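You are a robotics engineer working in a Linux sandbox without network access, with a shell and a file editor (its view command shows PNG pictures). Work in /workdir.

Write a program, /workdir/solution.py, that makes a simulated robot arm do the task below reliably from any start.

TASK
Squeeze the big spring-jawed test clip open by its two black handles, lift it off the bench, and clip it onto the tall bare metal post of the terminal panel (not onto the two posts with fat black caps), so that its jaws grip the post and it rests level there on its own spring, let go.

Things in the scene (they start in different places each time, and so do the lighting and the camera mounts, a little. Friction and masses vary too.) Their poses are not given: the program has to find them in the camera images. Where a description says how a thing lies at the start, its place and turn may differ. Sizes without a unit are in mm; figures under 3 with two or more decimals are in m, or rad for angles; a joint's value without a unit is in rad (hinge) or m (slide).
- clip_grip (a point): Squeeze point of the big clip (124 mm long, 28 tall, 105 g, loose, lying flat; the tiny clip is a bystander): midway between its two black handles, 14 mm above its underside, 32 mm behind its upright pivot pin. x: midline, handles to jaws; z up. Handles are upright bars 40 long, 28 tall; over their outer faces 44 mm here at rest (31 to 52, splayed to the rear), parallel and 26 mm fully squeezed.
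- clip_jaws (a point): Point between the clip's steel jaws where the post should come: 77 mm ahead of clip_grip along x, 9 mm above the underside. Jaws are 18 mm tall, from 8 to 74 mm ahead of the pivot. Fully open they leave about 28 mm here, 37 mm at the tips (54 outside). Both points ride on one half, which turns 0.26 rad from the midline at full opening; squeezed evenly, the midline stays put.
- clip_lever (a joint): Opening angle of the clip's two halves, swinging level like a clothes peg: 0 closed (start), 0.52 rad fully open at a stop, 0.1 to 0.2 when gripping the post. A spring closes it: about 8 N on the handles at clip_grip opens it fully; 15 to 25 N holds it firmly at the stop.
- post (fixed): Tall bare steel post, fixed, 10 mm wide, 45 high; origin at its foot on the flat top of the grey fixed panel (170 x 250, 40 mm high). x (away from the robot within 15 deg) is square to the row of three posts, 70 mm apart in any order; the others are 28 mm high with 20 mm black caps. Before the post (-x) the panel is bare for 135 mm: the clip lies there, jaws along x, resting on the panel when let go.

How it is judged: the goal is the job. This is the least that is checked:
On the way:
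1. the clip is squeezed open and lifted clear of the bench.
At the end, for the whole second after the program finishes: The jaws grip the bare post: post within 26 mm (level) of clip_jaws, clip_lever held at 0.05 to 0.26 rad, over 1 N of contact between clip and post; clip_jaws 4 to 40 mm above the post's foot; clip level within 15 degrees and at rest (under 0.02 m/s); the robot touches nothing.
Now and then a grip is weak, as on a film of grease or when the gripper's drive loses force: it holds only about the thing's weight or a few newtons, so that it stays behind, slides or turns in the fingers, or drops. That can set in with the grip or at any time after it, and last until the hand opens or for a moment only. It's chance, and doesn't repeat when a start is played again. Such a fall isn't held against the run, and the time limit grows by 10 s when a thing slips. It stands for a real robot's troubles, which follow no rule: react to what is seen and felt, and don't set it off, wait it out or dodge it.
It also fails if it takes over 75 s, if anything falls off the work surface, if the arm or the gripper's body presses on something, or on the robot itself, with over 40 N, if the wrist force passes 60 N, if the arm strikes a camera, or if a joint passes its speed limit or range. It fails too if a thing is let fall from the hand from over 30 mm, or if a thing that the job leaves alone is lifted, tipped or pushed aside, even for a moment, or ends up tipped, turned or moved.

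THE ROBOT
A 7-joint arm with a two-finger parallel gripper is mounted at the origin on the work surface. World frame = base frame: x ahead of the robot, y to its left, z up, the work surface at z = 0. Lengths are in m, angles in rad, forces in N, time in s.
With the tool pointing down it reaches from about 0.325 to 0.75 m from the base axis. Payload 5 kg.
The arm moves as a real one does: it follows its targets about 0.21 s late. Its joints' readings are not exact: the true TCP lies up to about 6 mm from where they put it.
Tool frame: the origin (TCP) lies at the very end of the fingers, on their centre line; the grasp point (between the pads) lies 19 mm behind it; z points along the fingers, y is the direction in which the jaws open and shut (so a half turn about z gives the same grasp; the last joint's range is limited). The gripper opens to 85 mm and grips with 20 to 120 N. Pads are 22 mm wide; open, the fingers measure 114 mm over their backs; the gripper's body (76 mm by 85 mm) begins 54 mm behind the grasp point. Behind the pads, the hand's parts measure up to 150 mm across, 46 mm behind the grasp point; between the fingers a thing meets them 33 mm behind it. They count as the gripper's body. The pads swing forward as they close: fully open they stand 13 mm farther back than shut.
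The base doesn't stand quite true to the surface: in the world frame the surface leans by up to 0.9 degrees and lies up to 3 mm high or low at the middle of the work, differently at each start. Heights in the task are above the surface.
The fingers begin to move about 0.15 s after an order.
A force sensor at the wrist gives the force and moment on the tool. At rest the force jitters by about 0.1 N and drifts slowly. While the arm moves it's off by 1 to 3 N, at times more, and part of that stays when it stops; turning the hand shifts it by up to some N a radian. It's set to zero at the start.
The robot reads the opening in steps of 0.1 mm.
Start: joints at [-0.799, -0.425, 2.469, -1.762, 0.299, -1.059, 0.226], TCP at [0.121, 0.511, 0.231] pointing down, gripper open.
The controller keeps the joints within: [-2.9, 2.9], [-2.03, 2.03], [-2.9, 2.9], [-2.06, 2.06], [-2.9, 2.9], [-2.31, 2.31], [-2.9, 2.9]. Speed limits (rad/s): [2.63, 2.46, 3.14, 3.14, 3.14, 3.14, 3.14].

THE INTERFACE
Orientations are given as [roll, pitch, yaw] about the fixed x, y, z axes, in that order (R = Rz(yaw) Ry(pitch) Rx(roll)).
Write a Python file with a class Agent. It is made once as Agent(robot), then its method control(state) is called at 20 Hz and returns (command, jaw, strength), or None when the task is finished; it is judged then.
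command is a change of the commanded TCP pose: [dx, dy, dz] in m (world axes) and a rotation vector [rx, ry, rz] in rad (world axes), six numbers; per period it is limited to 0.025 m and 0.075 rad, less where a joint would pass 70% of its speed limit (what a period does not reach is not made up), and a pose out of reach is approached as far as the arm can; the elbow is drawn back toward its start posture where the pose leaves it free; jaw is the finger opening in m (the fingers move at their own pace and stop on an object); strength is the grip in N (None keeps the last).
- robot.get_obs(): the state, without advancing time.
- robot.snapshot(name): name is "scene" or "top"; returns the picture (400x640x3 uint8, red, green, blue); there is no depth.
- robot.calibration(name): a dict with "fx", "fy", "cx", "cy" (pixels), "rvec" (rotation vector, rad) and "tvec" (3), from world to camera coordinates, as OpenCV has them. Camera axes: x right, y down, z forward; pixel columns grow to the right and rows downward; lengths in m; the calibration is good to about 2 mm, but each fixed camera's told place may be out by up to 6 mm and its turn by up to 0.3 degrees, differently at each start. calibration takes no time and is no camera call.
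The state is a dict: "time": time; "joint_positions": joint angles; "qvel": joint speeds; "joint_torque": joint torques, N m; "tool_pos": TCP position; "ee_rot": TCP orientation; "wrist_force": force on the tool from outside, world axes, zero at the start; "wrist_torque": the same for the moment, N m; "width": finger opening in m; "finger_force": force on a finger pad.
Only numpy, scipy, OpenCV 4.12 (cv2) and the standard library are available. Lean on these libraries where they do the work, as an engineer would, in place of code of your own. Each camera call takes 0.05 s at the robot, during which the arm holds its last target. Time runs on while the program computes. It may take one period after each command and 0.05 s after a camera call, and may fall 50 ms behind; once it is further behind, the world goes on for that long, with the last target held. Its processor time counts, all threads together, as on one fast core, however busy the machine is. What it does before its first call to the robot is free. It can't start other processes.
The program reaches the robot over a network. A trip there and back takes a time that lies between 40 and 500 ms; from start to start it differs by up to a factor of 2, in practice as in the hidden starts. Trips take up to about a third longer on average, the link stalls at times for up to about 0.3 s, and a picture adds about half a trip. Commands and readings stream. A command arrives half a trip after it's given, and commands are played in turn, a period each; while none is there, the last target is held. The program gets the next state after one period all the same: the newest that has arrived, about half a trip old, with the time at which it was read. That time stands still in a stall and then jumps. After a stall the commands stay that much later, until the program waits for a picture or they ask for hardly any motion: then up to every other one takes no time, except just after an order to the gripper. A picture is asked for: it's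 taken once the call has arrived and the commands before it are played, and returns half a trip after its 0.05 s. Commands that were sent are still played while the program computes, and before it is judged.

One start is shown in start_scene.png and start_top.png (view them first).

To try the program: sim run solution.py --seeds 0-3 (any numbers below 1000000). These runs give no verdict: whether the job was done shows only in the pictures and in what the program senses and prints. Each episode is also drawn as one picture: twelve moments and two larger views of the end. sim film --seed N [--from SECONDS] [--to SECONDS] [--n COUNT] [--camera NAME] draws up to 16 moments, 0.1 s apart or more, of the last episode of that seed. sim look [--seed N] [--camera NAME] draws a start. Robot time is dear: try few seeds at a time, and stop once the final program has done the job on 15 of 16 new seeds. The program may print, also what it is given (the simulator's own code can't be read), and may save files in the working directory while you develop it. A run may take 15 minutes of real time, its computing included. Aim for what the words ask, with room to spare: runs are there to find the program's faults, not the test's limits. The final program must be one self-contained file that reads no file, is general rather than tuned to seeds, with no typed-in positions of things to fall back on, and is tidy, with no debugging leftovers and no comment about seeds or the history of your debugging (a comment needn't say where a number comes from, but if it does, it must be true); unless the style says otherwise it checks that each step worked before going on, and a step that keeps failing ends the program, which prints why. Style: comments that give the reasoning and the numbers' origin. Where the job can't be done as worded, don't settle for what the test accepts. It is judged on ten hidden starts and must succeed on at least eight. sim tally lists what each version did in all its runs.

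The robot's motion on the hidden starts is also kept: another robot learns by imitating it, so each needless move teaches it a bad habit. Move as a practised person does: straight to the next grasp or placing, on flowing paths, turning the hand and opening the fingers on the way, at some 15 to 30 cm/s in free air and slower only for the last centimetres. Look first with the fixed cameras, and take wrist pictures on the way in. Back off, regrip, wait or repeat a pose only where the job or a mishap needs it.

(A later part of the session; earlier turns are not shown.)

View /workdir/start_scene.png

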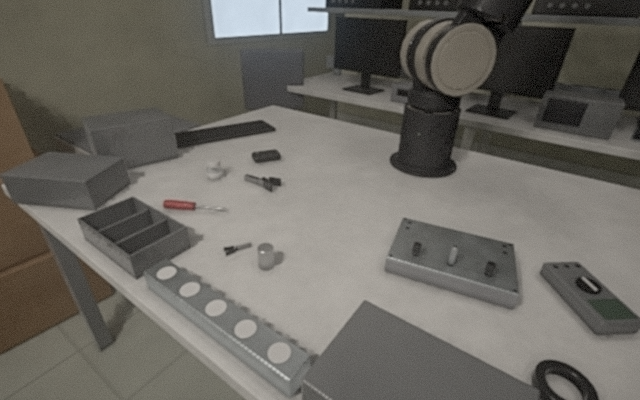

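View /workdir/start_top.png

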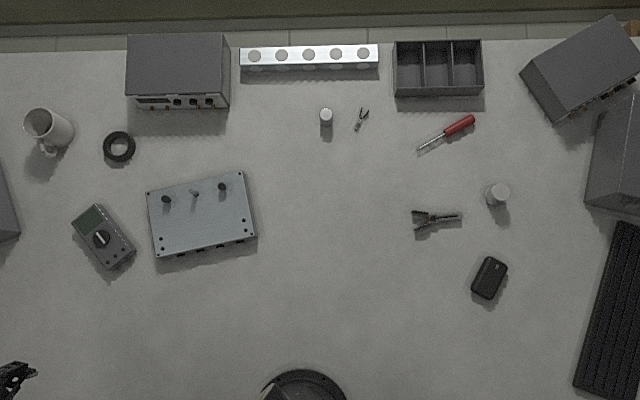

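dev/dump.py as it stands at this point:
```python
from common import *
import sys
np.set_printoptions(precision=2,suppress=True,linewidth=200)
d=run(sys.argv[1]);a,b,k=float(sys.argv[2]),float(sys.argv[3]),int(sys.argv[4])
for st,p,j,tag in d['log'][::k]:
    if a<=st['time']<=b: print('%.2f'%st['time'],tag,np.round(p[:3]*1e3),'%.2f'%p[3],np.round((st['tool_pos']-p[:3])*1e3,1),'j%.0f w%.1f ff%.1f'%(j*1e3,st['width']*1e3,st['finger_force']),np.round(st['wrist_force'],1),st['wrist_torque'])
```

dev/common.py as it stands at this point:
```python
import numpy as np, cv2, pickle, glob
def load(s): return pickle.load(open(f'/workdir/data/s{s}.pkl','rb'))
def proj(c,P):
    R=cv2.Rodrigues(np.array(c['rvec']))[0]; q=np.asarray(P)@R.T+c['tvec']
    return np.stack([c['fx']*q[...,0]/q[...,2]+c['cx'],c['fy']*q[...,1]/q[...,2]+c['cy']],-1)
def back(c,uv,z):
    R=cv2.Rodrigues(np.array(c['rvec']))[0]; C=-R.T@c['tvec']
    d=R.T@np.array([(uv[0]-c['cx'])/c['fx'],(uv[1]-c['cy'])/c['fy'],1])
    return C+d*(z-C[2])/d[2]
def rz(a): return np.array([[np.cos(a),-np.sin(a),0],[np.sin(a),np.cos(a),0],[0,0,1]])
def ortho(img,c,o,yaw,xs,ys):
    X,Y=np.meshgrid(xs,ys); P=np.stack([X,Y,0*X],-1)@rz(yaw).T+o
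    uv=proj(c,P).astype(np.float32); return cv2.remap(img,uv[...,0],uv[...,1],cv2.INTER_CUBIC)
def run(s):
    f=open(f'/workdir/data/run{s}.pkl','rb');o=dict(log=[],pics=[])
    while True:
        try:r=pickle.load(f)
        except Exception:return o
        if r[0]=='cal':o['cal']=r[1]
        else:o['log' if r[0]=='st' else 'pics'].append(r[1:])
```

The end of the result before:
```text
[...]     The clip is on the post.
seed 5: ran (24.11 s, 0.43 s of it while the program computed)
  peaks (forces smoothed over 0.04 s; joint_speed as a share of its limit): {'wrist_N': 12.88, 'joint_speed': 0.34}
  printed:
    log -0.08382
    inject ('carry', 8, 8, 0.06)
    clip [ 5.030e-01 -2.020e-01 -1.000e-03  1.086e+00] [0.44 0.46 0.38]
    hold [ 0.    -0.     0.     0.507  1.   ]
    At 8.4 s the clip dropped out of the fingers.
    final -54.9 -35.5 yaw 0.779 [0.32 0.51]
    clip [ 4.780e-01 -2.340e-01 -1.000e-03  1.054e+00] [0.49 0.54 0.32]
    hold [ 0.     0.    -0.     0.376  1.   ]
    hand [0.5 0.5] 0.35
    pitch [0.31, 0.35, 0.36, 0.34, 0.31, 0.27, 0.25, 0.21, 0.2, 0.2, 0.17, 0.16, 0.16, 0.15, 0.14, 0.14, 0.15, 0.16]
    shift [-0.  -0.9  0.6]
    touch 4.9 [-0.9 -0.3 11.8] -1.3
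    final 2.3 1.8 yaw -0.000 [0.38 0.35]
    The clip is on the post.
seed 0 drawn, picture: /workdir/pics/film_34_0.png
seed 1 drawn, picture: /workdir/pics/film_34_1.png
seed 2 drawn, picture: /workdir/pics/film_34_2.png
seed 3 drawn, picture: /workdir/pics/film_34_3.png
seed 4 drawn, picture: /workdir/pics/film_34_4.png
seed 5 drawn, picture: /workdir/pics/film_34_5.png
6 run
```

```bash
cd /workdir; sim film --seed 2 --from 12 --to 15.8 --n 12; sim film --seed 0 --from 11 --to 18 --n 12; sim film --seed 3 --from 10.5 --to 15 --n 12; cd dev; python3 dump.py 0 10.5 18 2 | cut -c1-160; python3 dump.py 2 13 16 2 | cut -c1-160; echo; python3 dump.py 4 17 21 2 | cut -c1-160
```

View /workdir/pics/film_34_1.png

View /workdir/pics/film_34_2.png

View /workdir/pics/film_34_4.png

```text
picture: /workdir/pics/part_1_2.png
picture: /workdir/pics/part_2_0.png
picture: /workdir/pics/part_3_3.png
10.56 line_up/lay_down/move [627.  25. 160.] -0.29 [0.4 2.2 0.5] j0 w24.4 ff22.2 [ 0.3 -0.5 -1.1] [-0.04 -0.04  0.01]
10.67 line_up/lay_down/move [626.  20. 160.] -0.38 [1.2 6.8 0.4] j0 w24.4 ff22.2 [ 0.4 -0.6 -1.1] [-0.03 -0.04  0.01]
10.77 line_up/lay_down/move [625.  14. 160.] -0.50 [ 2.2 13.1  0.3] j0 w24.4 ff22.2 [ 0.3 -0.6 -1.1] [-0.03 -0.04 -0.01]
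10.84 line_up/lay_down/move [624.   7. 160.] -0.63 [ 3.3 19.7  0.2] j0 w24.4 ff22.2 [ 0.4 -0.7 -1.1] [-0.02 -0.04 -0.  ]
10.97 line_up/lay_down/move [623.   1. 160.] -0.76 [ 4.3 26.4 -0.2] j0 w24.4 ff22.2 [ 0.4 -0.2 -1.4] [ 0.02 -0.03 -0.01]
11.06 line_up/lay_down/move [622.  -6. 160.] -0.89 [ 5.4 32.  -0.1] j0 w24.4 ff22.2 [ 0.7 -0.3 -1.1] [-0.02 -0.05  0.01]
11.17 line_up/lay_down/move [621. -13. 160.] -1.02 [ 6.4 35.7  0.6] j0 w24.4 ff22.2 [-0.5  0.2 -1.4] [-0.03 -0.03  0.02]
11.28 line_up/lay_down/move [620. -19. 160.] -1.15 [ 7.1 36.6  1.1] j0 w24.4 ff22.2 [-0.1 -0.4 -0.5] [-0.02 -0.05  0.  ]
11.32 line_up/lay_down/move [619. -26. 160.] -1.28 [ 7.8 40.5  1.1] j0 w24.4 ff22.2 [-0.2 -1.1 -0.9] [-0.03 -0.03 -0.01]
11.46 line_up/lay_down/move [618. -32. 160.] -1.41 [ 7.2 38.   0.5] j0 w24.4 ff22.2 [ 0.7 -1.  -1.9] [-0.05 -0.04 -0.  ]
11.56 line_up/lay_down/move [617. -39. 160.] -1.54 [ 7.2 38.2  0.2] j0 w24.4 ff22.2 [-0.3 -0.9 -1.1] [-0.02 -0.03 -0.01]
11.67 line_up/lay_down/move [616. -45. 160.] -1.67 [ 7.  37.4  0.2] j0 w24.4 ff22.2 [ 0.2 -1.3 -0.6] [-0.05 -0.03  0.  ]
11.76 line_up/lay_down/move [615. -50. 160.] -1.76 [ 6.8 36.   0.2] j0 w24.4 ff22.2 [ 0.4 -1.3 -0.8] [-0.03 -0.04  0.  ]
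11.84 line_up/lay_down/move [614. -52. 160.] -1.81 [ 6.4 32.9  0.3] j0 w24.4 ff22.2 [-0.2 -1.3 -1. ] [-0.05 -0.03 -0.03]
11.97 line_up/lay_down/move [614. -53. 160.] -1.82 [ 5.1 24.9  0.3] j0 w24.4 ff22.2 [ 0.4 -1.3 -1.4] [-0.04 -0.01 -0.01]
12.06 line_up/lay_down/move [614. -52. 160.] -1.82 [ 4.2 19.4  0.3] j27 w24.4 ff22.2 [-0.  -0.2 -1.7] [-0.05 -0.   -0.  ]
12.16 line_up/lay_down/move [615. -51. 159.] -1.82 [ 2.8 11.6  0.8] j27 w24.4 ff22.2 [ 0.1 -0.7 -1.8] [-0.06 -0.01 -0.02]
12.26 line_up/lay_down/move [616. -46. 157.] -1.82 [0.8 1.2 2.3] j27 w24.4 ff22.2 [-0.2  0.  -1.2] [-0.07  0.02 -0.02]
12.37 line_up/lay_down/move [618. -39. 155.] -1.82 [ -2.  -11.1   4.9] j27 w24.4 ff22.2 [-0.2 -0.6 -1.7] [-0.08  0.02 -0.02]
12.43 line_up/lay_down/move [620. -30. 151.] -1.82 [ -4.9 -21.5   8.1] j27 w24.4 ff22.2 [-0.5 -0.6 -1. ] [-0.06  0.02 -0.02]
12.56 line_up/lay_down/move [622. -21. 148.] -1.82 [ -7.6 -31.7  11.5] j27 w25.0 ff14.8 [-0.2 -0.7 -1.1] [-0.08  0.02  0.01]
12.64 line_up/lay_down/move [625. -12. 144.] -1.82 [ -9.8 -40.1  15.1] j27 w26.9 ff5.1 [-0.4 -0.8 -1.1] [-0.09  0.01  0.  ]
12.77 line_up/lay_down/move [627.  -2. 141.] -1.82 [-11.1 -46.3  18.5] j27 w26.9 ff5.1 [-0.4 -1.1 -0.9] [-0.08  0.02 -0.  ]
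12.87 line_up/lay_down/move [629.   7. 137.] -1.82 [-12.5 -51.2  19.8] j27 w26.9 ff5.1 [-0.5 -1.5 -0.9] [-0.12  0.02 -0.02]
12.95 line_up/lay_down/move [631.  16. 134.] -1.82 [-13.6 -54.1  20.6] j27 w26.9 ff5.1 [-0.4 -1.7 -0.7] [-0.07  0.01 -0.01]
13.07 line_up/lay_down/move [634.  25. 130.] -1.82 [-13.  -52.4  20.4] j27 w26.9 ff4.4 [-0.  -1.9  7.9] [-0.21  0.03  0.  ]
13.17 line_up/lay_down/move [636.  34. 126.] -1.82 [-13.  -52.4  21.2] j27 w26.9 ff4.4 [-0.6 -2.1  8.2] [-0.16  0.05 -0.01]
13.27 line_up/lay_down/move [638.  42. 122.] -1.82 [-12.9 -52.1  22.3] j27 w26.9 ff4.3 [-0.9 -1.   7.6] [-0.08  0.04  0.  ]
13.36 line_up/lay_down/move [640.  50. 116.] -1.82 [-12.9 -51.9  24.5] j27 w26.9 ff4.2 [ 0.1 -1.   7.5] [ 0.04  0.01 -0.01]
13.44 line_up/lay_down/move [642.  58. 110.] -1.82 [-12.9 -52.1  27.6] j27 w26.9 ff4.2 [-0.6  0.2  7.9] [ 0.13  0.03 -0.  ]
13.56 line_up/lay_down/move [644.  66. 104.] -1.82 [-12.1 -48.7  29.8] j27 w26.9 ff4.3 [-0.3  0.5  7.4] [ 0.22 -0.   -0.  ]
13.68 line_up/lay_down/move [646.  72.  97.] -1.82 [-11.3 -44.9  32.3] j27 w26.9 ff5.1 [ 0.1 -0.4  1.5] [ 0.02 -0.01 -0.01]
13.76 line_up/lay_down/move [647.  78.  89.] -1.82 [-11.1 -43.8  36.4] j27 w26.9 ff5.2 [-0.1 -0.8  0.9] [-0.02  0.01 -0.01]
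13.83 line_up/lay_down/move [648.  84.  81.] -1.82 [-10.8 -43.   41.2] j27 w26.9 ff5.3 [-0.8 -1.2  0.5] [-0.01  0.01 -0.  ]
13.97 line_up/lay_down/move [650.  88.  72.] -1.82 [ -9.2 -36.9  42.7] j27 w26.9 ff5.5 [-0.8 -0.7  1. ] [-0.02  0.03 -0.01]
14.07 line_up/lay_down/move [650.  92.  65.] -1.82 [ -8.  -32.5  44. ] j27 w26.9 ff5.6 [-0.1 -0.1  0.7] [-0.03  0.01 -0.02]
14.17 line_up/lay_down/move [651.  93.  61.] -1.82 [ -6.7 -27.1  41.5] j27 w26.9 ff5.7 [-0.3 -0.4  0.4] [-0.06  0.02 -0.02]
14.27 line_up/lay_down/move [651.  94.  60.] -1.82 [ -5.1 -20.9  35.4] j27 w26.9 ff5.8 [-0.4 -1.5 -0.3] [-0.09  0.04 -0.  ]
14.38 line_up/lay_down/set_down [651.  94.  60.] -1.82 [ -3.5 -14.6  27. ] j27 w26.9 ff5.9 [-0.1 -1.6  0.2] [-0.11  0.02 -0.01]
14.47 line_up/lay_down/set_down [651.  94.  60.] -1.82 [-2.4 -9.6 19.4] j27 w26.9 ff6.0 [ 0.  -1.   0.2] [-0.12  0.03 -0.01]
14.55 line_up/lay_down/set_down [651.  94.  60.] -1.82 [-1.8 -5.5 12.7] j27 w26.9 ff6.0 [ 0.1 -0.8 -0.4] [-0.11  0.03  0.01]
14.65 line_up/lay_down/set_down [651.  94.  60.] -1.82 [-1.4 -2.3  5.9] j27 w26.9 ff6.1 [-0.3 -1.  -0.2] [-0.08 -0.01 -0.01]
14.73 line_up/lay_down/set_down [651.  94.  59.] -1.82 [-1.1 -1.3  3.1] j27 w26.9 ff6.1 [-0.3 -0.7 -0.2] [-0.03  0.01 -0.  ]
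14.87 line_up/lay_down/set_down [651.  94.  58.] -1.82 [-0.4 -0.8  3. ] j27 w26.9 ff6.2 [-0.5 -1.  -0.3] [-0.11  0.04 -0.01]
14.97 line_up/lay_down/set_down [651.  94.  57.] -1.82 [ 0.1 -0.5  4. ] j27 w26.9 ff6.1 [-0.4 -1.1  0.1] [-0.12  0.04 -0.01]
15.04 line_up/lay_down/set_down [651.  94.  57.] -1.82 [ 0.4 -0.1  4.3] j27 w26.9 ff6.1 [-0.5 -1.  -0.3] [-0.12  0.04 -0.03]
15.17 line_up/lay_down/set_down [651.  94.  57.] -1.82 [0.6 0.4 4.3] j27 w26.9 ff6.1 [-0.5 -0.9 -0.1] [-0.1   0.03  0.01]
15.26 line_up/lay_down/set_down [651.  94.  57.] -1.82 [0.7 0.6 4. ] j27 w26.9 ff6.1 [-0.5 -1.1  0. ] [-0.15  0.05 -0.01]
15.36 line_up/lay_down/set_down [651.  94.  56.] -1.82 [0.7 0.6 4. ] j27 w26.9 ff6.1 [-0.  -0.9  0.1] [-0.09  0.02 -0.02]
15.46 line_up/lay_down/set_down [651.  94.  54.] -1.82 [0.3 0.4 4. ] j27 w26.9 ff6.1 [ 0.  -0.5  0.2] [-0.08  0.01 -0.01]
15.54 line_up/lay_down/set_down [651.  94.  53.] -1.82 [0.1 0.1 4. ] j27 w26.9 ff6.1 [-0.3 -0.9  0.1] [-0.08 -0.01 -0.01]
15.64 line_up/lay_down/set_down [651.  94.  53.] -1.82 [-0.1 -0.1  4. ] j27 w26.9 ff6.1 [ 0.  -0.9  0. ] [-0.09  0.01 -0.02]
15.76 line_up/lay_down/set_down [651.  94.  53.] -1.82 [-0.  -0.1  4. ] j27 w26.9 ff6.1 [ 0.  -1.1 -0. ] [-0.13  0.01 -0.02]
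15.86 line_up/lay_down/set_down [651.  94.  53.] -1.82 [0.2 0.2 4. ] j27 w26.9 ff6.2 [-0.2 -1.  -0. ] [-0.14  0.04 -0.03]
15.97 line_up/lay_down/set_down [651.  94.  52.] -1.82 [0.3 0.3 4. ] j27 w26.9 ff6.1 [-0.1 -0.5  0. ] [-0.07 -0.    0.  ]
16.06 line_up/lay_down/set_down [651.  94.  51.] -1.82 [0.3 0.3 4. ] j27 w26.9 ff6.1 [ 0.1 -0.8  0.1] [-0.07  0.    0.01]
16.17 line_up/lay_down/set_down [651.  94.  50.] -1.82 [0.2 0.2 4. ] j27 w26.9 ff6.1 [-0.2 -0.8  0.1] [-0.07  0.01  0.  ]
16.25 line_up/lay_down/set_down [651.  94.  49.] -1.82 [0.1 0.1 4. ] j27 w26.9 ff6.1 [-0.  -0.8  0.1] [-0.09 -0.02 -0.01]
16.34 line_up/lay_down/set_down [651.  94.  49.] -1.82 [-0. -0.  4.] j27 w26.9 ff6.1 [-0.1 -0.8  0.1] [-0.08  0.02 -0.02]
16.40 line_up/lay_down/set_down [651.  94.  49.] -1.82 [-0.1 -0.1  4. ] j27 w26.9 ff6.1 [-0.4 -0.8  0.3] [-0.08 -0.01  0.01]
16.57 line_up/lay_down/set_down [651.  94.  47.] -1.82 [-0.  0.  4.] j27 w26.9 ff6.1 [-0.1 -0.6  0.2] [-0.07  0.02  0.02]
16.66 line_up/lay_down/set_down [651.  94.  47.] -1.82 [0.  0.1 4. ] j27 w26.9 ff6.1 [-0.3 -0.6  0.2] [-0.07  0.01 -0.01]
16.77 line_up/lay_down/set_down [651.  94.  46.] -1.82 [0.1 0.2 4. ] j27 w26.9 ff6.1 [-0.4 -0.7  0.1] [-0.07  0.02 -0.03]
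16.85 line_up/lay_down/set_down [651.  94.  46.] -1.82 [0.2 0.2 4. ] j27 w26.9 ff6.1 [-0.2 -0.6  0.3] [-0.08  0.03 -0.01]
16.96 line_up/lay_down/set_down [651.  94.  45.] -1.82 [0.2 0.2 4. ] j27 w26.9 ff6.1 [-0.2 -0.8  0.1] [-0.08 -0.   -0.01]
17.06 line_up/lay_down/set_down [651.  94.  45.] -1.82 [0.1 0.2 4. ] j27 w26.9 ff6.1 [-0.  -0.8  0.3] [-0.07  0.   -0.01]
17.17 line_up/lay_down/set_down [651.  94.  44.] -1.82 [0.1 0.1 4. ] j27 w26.9 ff6.1 [-0.1 -0.7  0.4] [-0.08 -0.02  0.  ]
17.27 line_up/lay_down/set_down [651.  94.  43.] -1.82 [0. 0. 4.] j27 w26.9 ff6.1 [-0.2 -0.7  0.2] [-0.08  0.   -0.  ]
17.37 line_up/lay_down/set_down [651.  94.  43.] -1.82 [-0.  0.  4.] j27 w26.9 ff6.2 [-0.2 -0.7  0.1] [-0.09 -0.01 -0.  ]
17.44 line_up/lay_down/set_down/wait [651.  94.  42.] -1.82 [0.  0.  3.8] j66 w26.9 ff6.2 [-0.2 -0.8 -0. ] [-0.07  0.01 -0.01]
17.57 line_up/lay_down/set_down/wait [651.  94.  42.] -1.82 [0.1 0.1 3.2] j66 w26.9 ff6.2 [-2.2  0.1 10.3] [0.18 0.38 0.01]
17.67 line_up/lay_down/set_down/wait [651.  94.  42.] -1.82 [0.3 0.  2.9] j66 w26.9 ff6.0 [-2.6 -1.3 10.5] [-0.03  0.41 -0.01]
17.73 line_up/lay_down/set_down/wait [651.  94.  42.] -1.82 [0.4 0.1 2.5] j66 w26.9 ff6.0 [-2.6 -1.1 10.5] [-0.01  0.4   0.02]
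17.84 withdraw/move [651.  94.  43.] -1.82 [0.4 0.  1.6] j66 w26.9 ff15.9 [-5.6  0.3 30.7] [ 0.31  1.   -0.  ]
17.96 withdraw/move [651.  94.  45.] -1.82 [ 0.4  0.  -0.6] j66 w26.9 ff25.8 [-9.2  4.5 51. ] [1.15 1.77 0.01]
13.01 line_up/lay_down/move [550.  79. 158.] -1.77 [-2.7  5.4  0.2] j0 w23.2 ff27.0 [-0.1  0.3 -1.3] [-0.01 -0.02  0.  ]
13.11 line_up/lay_down/move [550.  79. 158.] -1.77 [-2.3  4.5  0.1] j0 w23.2 ff27.0 [ 0.3  0.3 -1.1] [-0.02 -0.02 -0.02]
13.22 line_up/lay_down/move [550.  79. 158.] -1.77 [-1.8  3.4  0.1] j26 w23.2 ff27.0 [-0.2 -0.2 -1.3] [-0.02 -0.01 -0.01]
13.32 line_up/lay_down/move [550.  80. 158.] -1.77 [-1.6  0.9  0.6] j26 w23.2 ff27.0 [ 0.2  0.7 -1.2] [-0.04 -0.02  0.  ]
13.40 line_up/lay_down/move [551.  85. 156.] -1.77 [-2.2 -4.7  2.2] j26 w23.2 ff27.0 [ 0.1  0.  -1.2] [-0.04  0.    0.01]
13.52 line_up/lay_down/move [553.  93. 153.] -1.77 [ -3.3 -13.8   4.7] j26 w23.2 ff27.0 [-0.2  0.2 -1. ] [-0.03 -0.01  0.01]
13.60 line_up/lay_down/move [555. 102. 150.] -1.77 [ -5.1 -23.4   7.7] j26 w23.2 ff27.0 [-0.5 -0.4 -1.2] [-0.02 -0.    0.01]
13.70 line_up/lay_down/move [557. 111. 146.] -1.77 [ -7.  -32.5  11.1] j26 w23.2 ff27.0 [-0.1 -0.3 -1.2] [-0.04 -0.02 -0.01]
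13.78 line_up/lay_down/move [559. 120. 143.] -1.77 [ -9.1 -40.9  14.8] j26 w23.7 ff19.8 [-0.2 -0.1 -1. ] [-0.04  0.   -0.01]
13.90 line_up/lay_down/move [560. 129. 139.] -1.77 [-10.8 -48.7  18.7] j26 w25.7 ff5.6 [-0.1 -0.  -0.8] [-0.03  0.    0.01]
14.02 line_up/lay_down/move [562. 139. 136.] -1.77 [-11.2 -54.3  21.5] j26 w25.7 ff5.6 [-0.5 -0.8 -1.1] [-0.04 -0.   -0.01]
14.11 line_up/lay_down/move [564. 148. 133.] -1.77 [-11.7 -58.5  23.2] j26 w25.7 ff5.6 [ 0.5 -0.5 -0.7] [-0.04  0.01  0.01]
14.22 line_up/lay_down/move [566. 157. 129.] -1.77 [-11.8 -59.5  23.3] j26 w25.7 ff5.4 [ 0.2 -1.3  9.9] [-0.13 -0.19 -0.03]
14.29 line_up/lay_down/move [568. 166. 125.] -1.77 [-12.1 -61.9  24.5] j26 w25.7 ff5.3 [ 0.6 -0.1  9.3] [-0.   -0.1  -0.01]
14.34 line_up/lay_down/move [570. 175. 120.] -1.77 [-13.1 -66.   27.1] j26 w25.7 ff5.2 [0.8 0.2 8.9] [ 0.06 -0.13 -0.02]
14.52 line_up/lay_down/move [571. 183. 115.] -1.77 [-11.6 -58.   26.3] j26 w25.7 ff6.2 [ 0.2  1.5 10. ] [ 0.39 -0.12  0.01]
14.61 line_up/lay_down/move [573. 191. 109.] -1.77 [-11.7 -57.5  29. ] j26 w25.7 ff7.8 [-0.1  0.6  1.5] [ 0.05 -0.01  0.01]
14.68 line_up/lay_down/move [575. 198. 103.] -1.77 [-12.  -58.1  32.7] j26 w25.7 ff8.0 [-0.1  0.3  1. ] [ 0.01 -0.01 -0.01]
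14.79 line_up/lay_down/move [576. 205.  96.] -1.77 [-11.4 -55.1  35.9] j26 w25.7 ff8.3 [-0.7 -0.1  0. ] [-0.07  0.02  0.  ]
14.91 line_up/lay_down/move [577. 211.  88.] -1.77 [-10.4 -50.6  39.3] j26 w25.7 ff8.4 [-0.8 -0.1 -0. ] [-0.06  0.01  0.  ]
15.02 line_up/lay_down/move [578. 216.  80.] -1.77 [ -9.5 -46.4  43. ] j26 w25.7 ff8.5 [-0.7 -0.5  0. ] [-0.04 -0.   -0.  ]
15.07 line_up/lay_down/move [579. 221.  71.] -1.77 [ -9.4 -46.   48.7] j26 w25.7 ff8.5 [-0.2 -0.2 -0. ] [-0.07  0.01  0.02]
15.14 line_up/lay_down/move [580. 224.  64.] -1.77 [ -8.9 -43.7  52.4] j26 w25.7 ff8.6 [-0.2  0.1  0.2] [-0.07  0.01  0.  ]
15.29 line_up/lay_down/move [580. 226.  60.] -1.77 [ -7.  -33.3  47.5] j26 w25.7 ff8.7 [-0.5 -0.1  0.2] [-0.06  0.01  0.01]
15.36 line_up/lay_down/move [581. 226.  59.] -1.77 [ -6.2 -28.5  44.2] j26 w25.7 ff8.8 [-0.6  0.6  0.3] [-0.06  0.01 -0.  ]
15.52 line_up/lay_down/set_down [581. 226.  59.] -1.77 [ -4.1 -18.   32.8] j26 w25.7 ff9.1 [-0.4 -0.2 -0. ] [-0.06  0.02  0.  ]
15.62 line_up/lay_down/set_down [581. 226.  59.] -1.77 [ -2.8 -12.7  24.9] j26 w25.7 ff9.4 [-0.1 -0.7  0.4] [-0.08  0.02  0.01]

17.08 carry/move [402.  42.  15.] -1.68 [ 0.1  0.2 -1.3] j0 w26.5 ff20.6 [ 0.3  0.3 -0.7] [ 0.29 -0.05 -0.01]
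17.18 carry/move [402.  42.  18.] -1.68 [ 0.1  0.1 -3.8] j0 w26.5 ff20.5 [ 0.2  0.5 -0.9] [ 0.32 -0.05  0.01]
17.27 carry/move [402.  42.  28.] -1.68 [  0.1  -0.  -13.5] j0 w26.5 ff20.5 [ 0.2  0.1 -0.9] [ 0.33 -0.05  0.  ]
17.38 carry/move [402.  42.  45.] -1.68 [  0.   -0.1 -30.2] j0 w26.5 ff20.5 [ 0.2  0.3 -0.9] [ 0.33 -0.06 -0.01]
17.48 carry/move [402.  42.  65.] -1.68 [  0.   -0.1 -50. ] j0 w26.5 ff20.5 [ 0.3  0.3 -0.9] [ 0.33 -0.07  0.01]
17.58 carry/move [402.  42.  84.] -1.68 [ -0.1  -0.1 -69.8] j0 w26.5 ff20.5 [ 0.4  0.4 -1.1] [ 0.33 -0.05 -0.02]
17.68 carry/move [404.  43. 102.] -1.67 [ -1.6  -0.7 -86.7] j0 w26.5 ff20.5 [ 0.6  0.4 -1.3] [ 0.34 -0.06 -0.01]
17.77 carry/move [408.  44. 115.] -1.61 [ -6.4  -2.3 -95.9] j0 w26.5 ff20.5 [ 1.   0.2 -1.6] [ 0.33 -0.06 -0.01]
17.84 carry/move [417.  47. 122.] -1.51 [-14.5  -5.2 -96.1] j0 w26.5 ff20.5 [-0.1 -0.3 -1.6] [ 0.34 -0.05  0.01]
17.98 carry/move [427.  50. 126.] -1.38 [-23.8  -9.2 -80.4] j0 w26.5 ff20.5 [ 0.8  0.4 -1.6] [ 0.33 -0.07  0.  ]
18.02 carry/move [437.  54. 129.] -1.25 [-34.3 -12.9 -75.1] j0 w26.5 ff20.5 [ 0.3  0.3 -0.4] [ 0.32 -0.05 -0.01]
18.18 carry/move [447.  58. 133.] -1.12 [-43.9 -15.4 -50.6] j0 w26.5 ff20.5 [ 0.9 -0.3 -0.7] [ 0.32 -0.05 -0.02]
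18.23 carry/move [458.  62. 137.] -0.99 [-53.3 -18.8 -45.3] j0 w26.5 ff20.5 [ 0.7  0.1 -1.2] [ 0.32 -0.03 -0.02]
18.36 carry/move [468.  66. 140.] -0.86 [-58.7 -21.  -30.1] j0 w26.5 ff20.5 [-0.1 -0.7 -1.7] [ 0.3   0.   -0.03]
18.48 carry/move [478.  70. 144.] -0.73 [-59.6 -20.6 -23.6] j0 w26.5 ff20.5 [ 0.5  0.5 -0.9] [ 0.3   0.02 -0.01]
18.57 carry/move [488.  74. 147.] -0.60 [-63.  -21.7 -22.6] j0 w26.5 ff20.5 [-0.8  0.4 -1.2] [ 0.31  0.05 -0.01]
18.66 carry/move [499.  78. 151.] -0.47 [-64.6 -21.8 -22.3] j0 w26.5 ff20.5 [-0.5  1.1 -1. ] [0.31 0.07 0.01]
18.78 carry/move [508.  82. 154.] -0.35 [-60.9 -21.2 -20.5] j0 w26.5 ff20.5 [-0.3 -0.1 -2. ] [ 0.28  0.11 -0.  ]
18.83 carry/move [514.  85. 156.] -0.27 [-62.3 -22.3 -20.9] j0 w26.5 ff20.5 [ 0.6  0.2 -1.8] [ 0.29  0.15 -0.01]
18.97 carry/move [517.  86. 157.] -0.23 [-51.1 -19.5 -17.1] j0 w26.5 ff20.5 [ 0.3 -0.1 -0.4] [ 0.25  0.18 -0.  ]
19.06 carry/move [517.  86. 157.] -0.23 [-41.7 -17.2 -14.1] j0 w26.5 ff20.5 [-0.2  0.5 -1.4] [0.25 0.23 0.03]
19.14 line_up/wait [517.  86. 157.] -0.23 [-33.5 -14.6 -11.6] j0 w26.5 ff20.5 [ 0.4  0.4 -1.2] [ 0.22  0.25 -0.  ]
19.27 line_up/wait [517.  86. 157.] -0.23 [-20.6  -9.7  -7. ] j0 w26.5 ff20.5 [ 0.1  0.4 -1.5] [0.18 0.26 0.01]
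19.37 line_up/wait [517.  86. 157.] -0.23 [-13.3  -5.6  -3.6] j0 w26.5 ff20.5 [-0.4  0.1 -0.6] [ 0.12  0.29 -0.01]
20.07 clip_on/move [517.  86. 157.] -0.23 [-0.2 -0.1  0.7] j0 w26.5 ff20.6 [-0.1  0.4 -0.9] [ 0.09  0.31 -0.  ]
20.18 clip_on/move [517.  86. 152.] -0.23 [-0.1  0.1  5.2] j0 w26.5 ff20.6 [ 0.1  0.4 -0.8] [0.09 0.3  0.  ]
20.27 clip_on/move [517.  86. 143.] -0.23 [ 0.   0.5 14.9] j0 w26.5 ff20.6 [-0.1  0.4 -0.8] [ 0.08  0.32 -0.03]
20.36 clip_on/move [517.  86. 129.] -0.23 [ 0.1  0.7 28.2] j0 w26.5 ff20.6 [-0.1  0.3 -0.8] [ 0.09  0.31 -0.01]
20.49 clip_on/move [517.  86. 115.] -0.23 [ 0.1  0.9 42.1] j0 w26.5 ff20.6 [-0.2  0.3 -0.8] [ 0.08  0.3  -0.  ]
20.58 clip_on/move [517.  86. 102.] -0.23 [ 0.6  1.4 55.8] j0 w26.5 ff20.6 [-0.1  0.1 -0.8] [0.08 0.32 0.01]
20.69 clip_on/move [517.  86.  88.] -0.23 [ 1.1  1.9 67.5] j0 w26.5 ff20.6 [ 0.1  0.1 -0.5] [0.07 0.3  0.01]
20.77 clip_on/move [517.  86.  78.] -0.23 [ 0.7  3.3 75.1] j0 w26.5 ff20.6 [ 0.   0.  -0.5] [0.08 0.28 0.01]
20.89 clip_on/move [517.  86.  70.] -0.23 [-1.   7.6 72.8] j0 w26.5 ff20.5 [ 0.   0.2 -0.9] [ 0.09  0.29 -0.01]
20.98 clip_on/move [517.  86.  65.] -0.23 [-1.4  9.6 69. ] j0 w26.5 ff20.6 [-0.7  0.2 -0.9] [0.07 0.38 0.01]
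```

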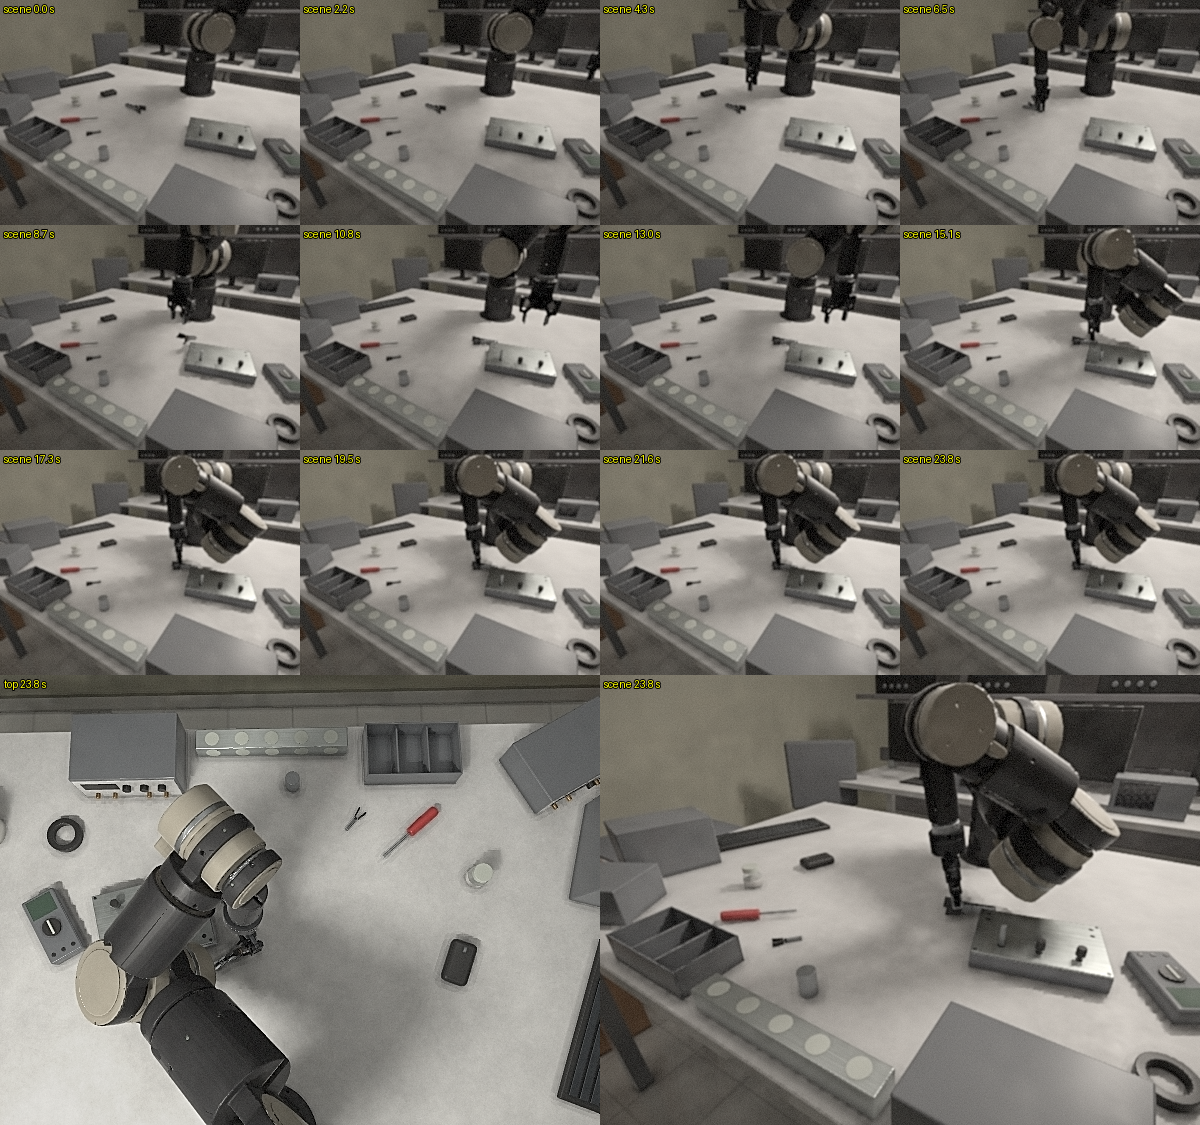

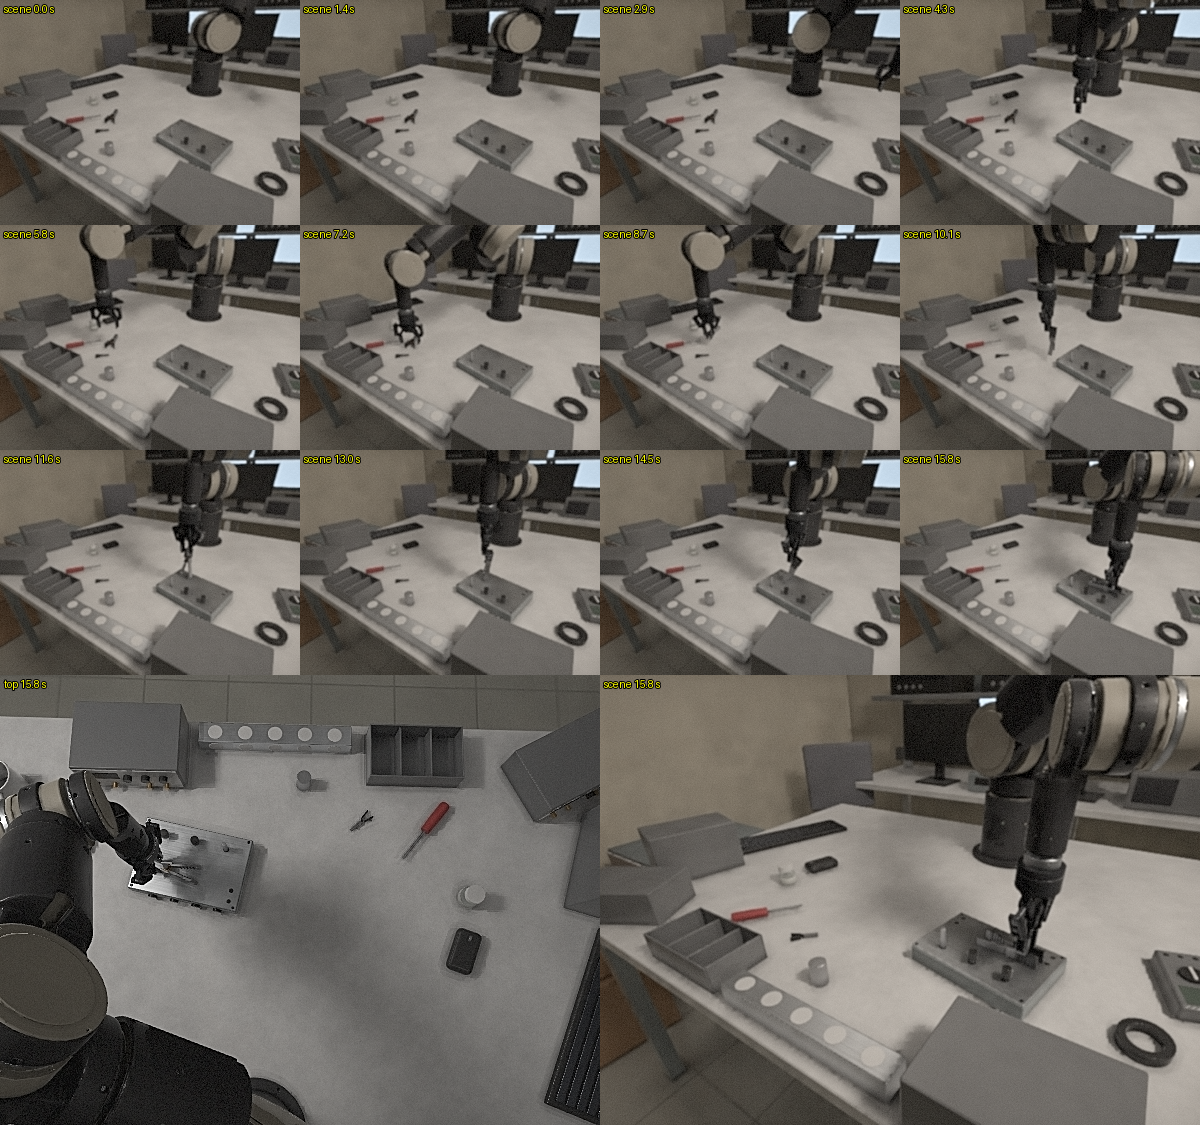

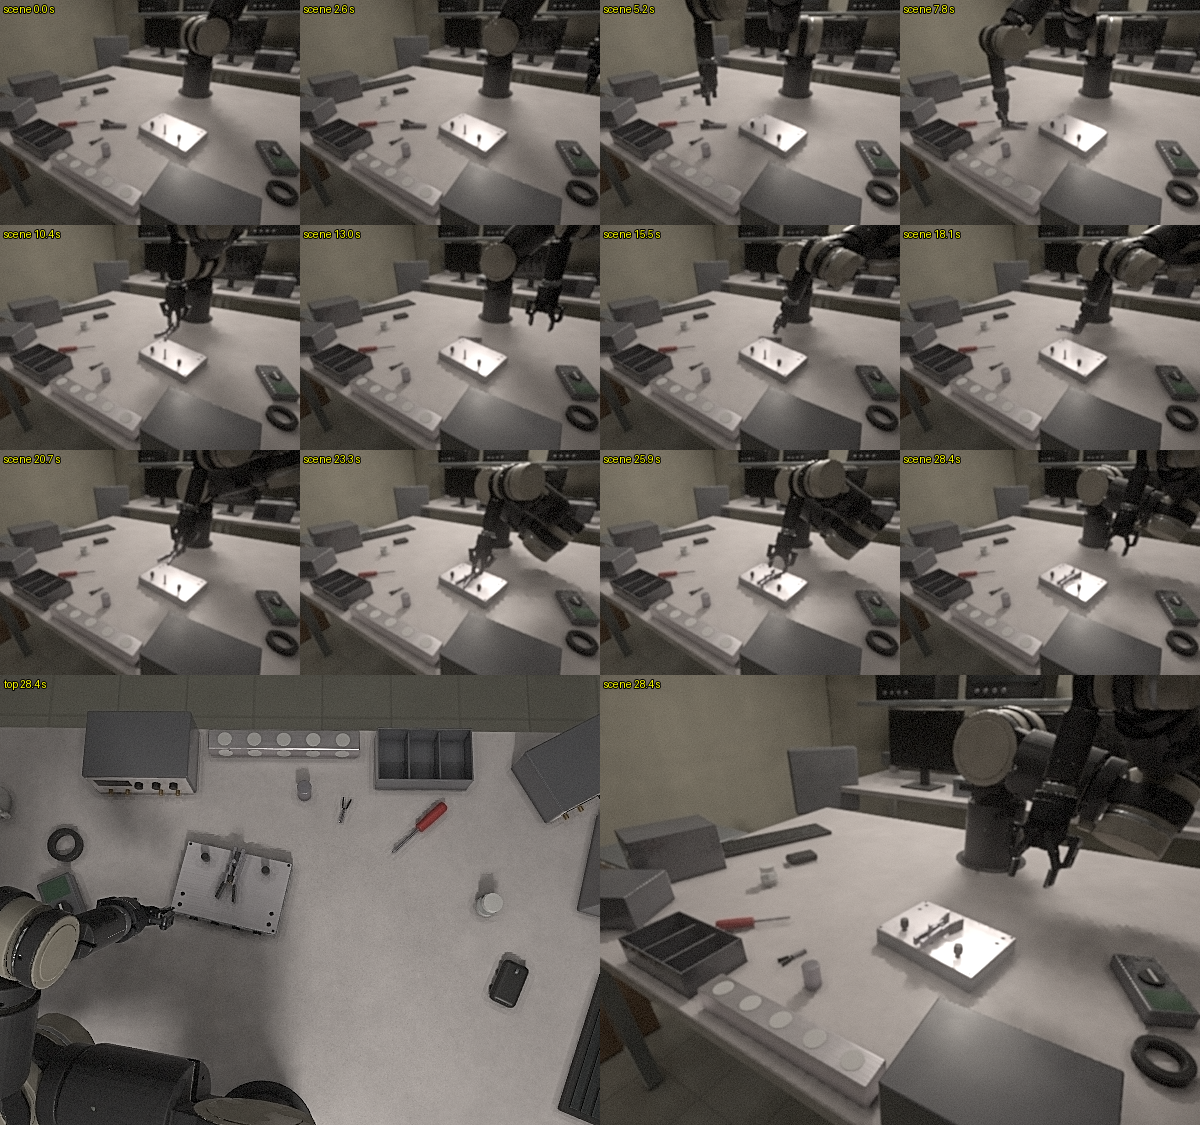

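```bash
cd /workdir/dev; python3 - <<'E'
from common import *
np.set_printoptions(precision=2,suppress=True,linewidth=200)
for s,a,b in((1,11.5,16),(4,19.5,23),(20,3,8)):
  for st,p,j,tag in run(s)['log'][::4]:
    if a<st['time']<b: print(s,'%.2f'%st['time'],tag,p,'r %.3f z %.3f'%(np.hypot(*st['tool_pos'][:2]),st['tool_pos'][2]),st['joint_positions'],st['wrist_force'][2].round())
E
```

```text
1 11.82 pick [ 0.34  0.37  0.16  0.27 -0.01  0.  ] r 0.500 z 0.160 [-1.23 -0.58  2.35 -1.91  0.54 -0.87  0.62] -0.0
1 12.02 pick [ 0.36  0.33  0.16  0.48 -0.03  0.  ] r 0.500 z 0.160 [-1.22 -0.58  2.35 -1.91  0.54 -0.87  0.62] -0.0
1 12.23 pick [ 0.38  0.28  0.15  0.74 -0.06  0.  ] r 0.500 z 0.160 [-1.22 -0.58  2.35 -1.92  0.54 -0.87  0.61] 0.0
1 12.43 pick [ 0.4   0.23  0.15  1.   -0.08  0.  ] r 0.494 z 0.157 [-1.25 -0.55  2.37 -1.96  0.5  -0.83  0.5 ] 1.0
1 12.64 pick [ 0.41  0.18  0.15  1.26 -0.11  0.  ] r 0.483 z 0.157 [-1.31 -0.48  2.38 -2.03  0.47 -0.76  0.22] 0.0
1 12.83 pick [ 0.42  0.13  0.14  1.52 -0.14  0.  ] r 0.476 z 0.155 [-1.32 -0.54  2.25 -2.06  0.61 -0.77 -0.15] 0.0
1 13.03 pick [ 0.42  0.09  0.14  1.78 -0.17  0.  ] r 0.465 z 0.150 [-1.34 -0.66  2.12 -2.06  0.8  -0.82 -0.56] 1.0
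1 13.24 pick [ 0.42  0.04  0.13  2.01 -0.19  0.01] r 0.453 z 0.148 [-1.41 -0.8   1.97 -2.06  1.01 -0.94 -1.  ] 0.0
1 13.44 pick [ 0.42  0.03  0.12  2.1  -0.2   0.01] r 0.439 z 0.147 [-1.51 -0.98  1.82 -2.06  1.2  -1.13 -1.44] -0.0
1 13.62 pick [ 0.42  0.03  0.09  2.1  -0.2   0.01] r 0.425 z 0.144 [-1.64 -1.18  1.68 -2.06  1.34 -1.36 -1.84] 0.0
1 13.84 pick [ 0.42  0.03  0.06  2.1  -0.2   0.01] r 0.412 z 0.135 [-1.81 -1.41  1.54 -2.06  1.46 -1.62 -2.23] -1.0
1 14.04 pick/arrive/wait [ 0.42  0.03  0.04  2.1  -0.2   0.01] r 0.410 z 0.115 [-1.94 -1.66  1.39 -2.06  1.61 -1.89 -2.39] 1.0
1 14.24 pick/arrive/wait [ 0.42  0.03  0.04  2.1  -0.2   0.01] r 0.408 z 0.084 [-2.03 -1.91  1.22 -2.06  1.77 -2.13 -2.41] 1.0
1 14.44 pick/arrive/wait [ 0.42  0.03  0.04  2.1  -0.2   0.01] r 0.406 z 0.055 [-2.06 -2.03  1.19 -2.06  1.87 -2.2  -2.39] -2.0
1 14.64 pick/arrive/wait [ 0.42  0.03  0.04  2.1  -0.2   0.01] r 0.413 z 0.052 [-2.04 -2.02  1.22 -2.06  1.89 -2.19 -2.38] 0.0
1 14.79 pick/arrive/wait [ 0.42  0.03  0.04  2.1  -0.2   0.01] r 0.414 z 0.052 [-2.04 -2.01  1.22 -2.06  1.89 -2.19 -2.38] 0.0
1 15.03 pick/arrive/wait [ 0.42  0.03  0.04  2.1  -0.2   0.01] r 0.412 z 0.048 [-2.04 -2.03  1.22 -2.06  1.9  -2.19 -2.38] -0.0
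1 15.23 pick/arrive/wait [ 0.42  0.03  0.04  2.1  -0.2   0.01] r 0.412 z 0.048 [-2.04 -2.03  1.22 -2.06  1.9  -2.19 -2.38] -0.0
1 15.44 pick/arrive/move [ 0.4   0.11  0.05  1.59 -0.11  0.05] r 0.412 z 0.048 [-2.04 -2.03  1.22 -2.06  1.9  -2.19 -2.38] 0.0
1 15.64 pick/arrive/move [ 0.4   0.11  0.05  1.61 -0.12  0.05] r 0.412 z 0.048 [-2.04 -2.03  1.22 -2.06  1.9  -2.19 -2.38] -0.0
1 15.82 pick/arrive/move [ 0.4   0.1   0.05  1.68 -0.13  0.05] r 0.412 z 0.048 [-2.04 -2.03  1.22 -2.06  1.9  -2.19 -2.38] -0.0
4 20.18 clip_on/move [ 0.52  0.09  0.15 -0.23 -0.32 -0.02] r 0.524 z 0.158 [-1.69 -1.25  1.64 -2.05  1.41 -1.06 -0.36] -1.0
4 20.36 clip_on/move [ 0.52  0.09  0.13 -0.23 -0.32 -0.02] r 0.525 z 0.158 [-1.69 -1.25  1.64 -2.05  1.41 -1.06 -0.36] -1.0
4 20.58 clip_on/move [ 0.52  0.09  0.1  -0.23 -0.32 -0.02] r 0.525 z 0.157 [-1.69 -1.25  1.64 -2.05  1.41 -1.06 -0.36] -1.0
4 20.77 clip_on/move [ 0.52  0.09  0.08 -0.23 -0.32 -0.02] r 0.526 z 0.153 [-1.69 -1.27  1.64 -2.05  1.44 -1.07 -0.38] -0.0
4 20.98 clip_on/move [ 0.52  0.09  0.06 -0.23 -0.32 -0.02] r 0.525 z 0.134 [-1.74 -1.4   1.58 -2.06  1.57 -1.21 -0.44] -1.0
4 21.13 clip_on/move [ 0.52  0.09  0.06 -0.23 -0.32 -0.02] r 0.526 z 0.114 [-1.8  -1.62  1.46 -2.06  1.7  -1.41 -0.47] -0.0
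4 21.38 clip_on/set_down [ 0.52  0.09  0.06 -0.23 -0.32 -0.02] r 0.524 z 0.078 [-1.9  -1.93  1.27 -2.06  1.89 -1.69 -0.45] -1.0
4 21.59 clip_on/set_down [ 0.52  0.09  0.06 -0.23 -0.32 -0.02] r 0.524 z 0.063 [-1.93 -2.03  1.21 -2.06  1.96 -1.78 -0.42] -1.0
4 21.77 clip_on/set_down [ 0.52  0.09  0.06 -0.23 -0.32 -0.02] r 0.527 z 0.062 [-1.93 -2.02  1.21 -2.06  1.97 -1.78 -0.42] -1.0
4 21.99 clip_on/set_down [ 0.52  0.09  0.06 -0.23 -0.32 -0.02] r 0.528 z 0.063 [-1.93 -2.02  1.21 -2.06  1.98 -1.78 -0.42] -0.0
4 22.18 clip_on/set_down [ 0.52  0.09  0.06 -0.23 -0.32 -0.02] r 0.526 z 0.060 [-1.93 -2.03  1.21 -2.06  1.98 -1.78 -0.42] -0.0
4 22.38 clip_on/set_down [ 0.52  0.09  0.05 -0.23 -0.32 -0.02] r 0.527 z 0.058 [-1.92 -2.03  1.22 -2.06  1.98 -1.78 -0.42] 0.0
4 22.59 clip_on/set_down [ 0.52  0.09  0.05 -0.23 -0.32 -0.02] r 0.527 z 0.058 [-1.92 -2.03  1.22 -2.06  1.98 -1.77 -0.42] -0.0
4 22.78 clip_on/set_down [ 0.52  0.09  0.05 -0.23 -0.32 -0.02] r 0.527 z 0.056 [-1.92 -2.03  1.23 -2.06  1.98 -1.77 -0.42] 0.0
4 22.99 clip_on/set_down [ 0.52  0.09  0.05 -0.23 -0.32 -0.02] r 0.528 z 0.055 [-1.92 -2.03  1.24 -2.06  1.98 -1.76 -0.42] 1.0
20 3.17 pick [ 0.46  0.05  0.17 -0.56  0.07 -0.01] r 0.482 z 0.190 [-1.55 -0.54  2.27 -1.89  0.52 -0.99  0.46] -0.0
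20 3.37 pick [ 0.46 -0.01  0.17 -0.75  0.07 -0.01] r 0.476 z 0.184 [-1.66 -0.56  2.25 -1.9   0.56 -0.99  0.49] 0.0
20 3.58 pick [ 0.45 -0.07  0.16 -0.95  0.08 -0.02] r 0.469 z 0.178 [-1.79 -0.58  2.24 -1.92  0.59 -0.98  0.52] 1.0
20 3.76 pick [ 0.43 -0.12  0.15 -1.16  0.09 -0.02] r 0.464 z 0.172 [-1.9  -0.59  2.22 -1.94  0.63 -0.97  0.55] 1.0
20 3.97 pick [ 0.4  -0.18  0.15 -1.36  0.1  -0.02] r 0.457 z 0.166 [-2.04 -0.61  2.21 -1.95  0.67 -0.97  0.57] -0.0
20 4.17 pick [ 0.37 -0.22  0.14 -1.55  0.1  -0.02] r 0.451 z 0.159 [-2.17 -0.63  2.2  -1.97  0.71 -0.96  0.6 ] -1.0
20 4.38 pick [ 0.36 -0.24  0.12 -1.62  0.1  -0.02] r 0.444 z 0.153 [-2.31 -0.65  2.19 -1.99  0.75 -0.95  0.63] -0.0
20 4.56 pick [ 0.36 -0.24  0.09 -1.62  0.1  -0.02] r 0.439 z 0.147 [-2.43 -0.67  2.18 -2.01  0.79 -0.95  0.65] 1.0
20 4.78 pick [ 0.36 -0.24  0.06 -1.62  0.1  -0.02] r 0.434 z 0.136 [-2.58 -0.69  2.18 -2.02  0.84 -0.93  0.66] 1.0
20 4.97 pick [ 0.36 -0.24  0.04 -1.62  0.1  -0.02] r 0.433 z 0.116 [-2.65 -0.73  2.22 -2.04  0.9  -0.89  0.64] 0.0
20 5.17 pick [ 0.36 -0.24  0.03 -1.62  0.1  -0.02] r 0.433 z 0.090 [-2.7  -0.78  2.29 -2.04  0.95 -0.84  0.6 ] -0.0
20 5.37 pick [ 0.36 -0.24  0.02 -1.62  0.1  -0.02] r 0.432 z 0.063 [-2.74 -0.82  2.36 -2.04  1.01 -0.79  0.56] -0.0
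20 5.58 pick [ 0.36 -0.24  0.01 -1.62  0.1  -0.02] r 0.431 z 0.041 [-2.78 -0.86  2.42 -2.04  1.05 -0.74  0.54] 0.0
20 5.78 pick/arrive/wait [ 0.36 -0.24  0.01 -1.62  0.1  -0.02] r 0.432 z 0.027 [-2.79 -0.88  2.45 -2.04  1.07 -0.71  0.52] 1.0
20 5.97 pick/wait [ 0.36 -0.24  0.01 -1.62  0.1  -0.02] r 0.432 z 0.018 [-2.81 -0.9   2.47 -2.03  1.09 -0.7   0.5 ] -0.0
20 6.17 pick/move [ 0.36 -0.24  0.01 -1.62  0.1  -0.02] r 0.432 z 0.014 [-2.81 -0.9   2.48 -2.03  1.1  -0.69  0.5 ] 0.0
20 6.38 pick/move [ 0.36 -0.24  0.02 -1.62  0.1  -0.02] r 0.432 z 0.013 [-2.81 -0.9   2.48 -2.03  1.1  -0.69  0.5 ] 0.0
20 6.55 pick/move [ 0.36 -0.24  0.02 -1.62  0.1  -0.02] r 0.432 z 0.013 [-2.81 -0.9   2.48 -2.03  1.1  -0.69  0.5 ] 8.0
20 6.74 carry/move [ 0.36 -0.24  0.02 -1.62  0.1  -0.02] r 0.432 z 0.014 [-2.81 -0.9   2.48 -2.03  1.1  -0.69  0.5 ] -0.0
20 6.97 carry/move [ 0.36 -0.24  0.05 -1.62  0.1  -0.02] r 0.432 z 0.016 [-2.81 -0.9   2.48 -2.03  1.1  -0.69  0.5 ] -1.0
20 7.17 carry/move [ 0.36 -0.24  0.09 -1.62  0.1  -0.02] r 0.432 z 0.017 [-2.81 -0.9   2.47 -2.03  1.1  -0.7   0.5 ] -1.0
20 7.37 carry/move [ 0.37 -0.23  0.12 -1.54  0.1  -0.02] r 0.430 z 0.030 [-2.79 -0.88  2.44 -2.04  1.07 -0.73  0.52] -2.0
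20 7.58 carry/move [ 0.41 -0.2   0.13 -1.31  0.1  -0.02] r 0.432 z 0.065 [-2.73 -0.83  2.34 -2.04  1.01 -0.8   0.55] -2.0
20 7.75 carry/move [ 0.45 -0.16  0.13 -1.05  0.1  -0.01] r 0.434 z 0.097 [-2.67 -0.78  2.26 -2.03  0.95 -0.87  0.59] -1.0
20 7.95 carry/move [ 0.48 -0.11  0.14 -0.79  0.1  -0.01] r 0.445 z 0.119 [-2.6  -0.74  2.23 -1.99  0.88 -0.92  0.57] -1.0
```

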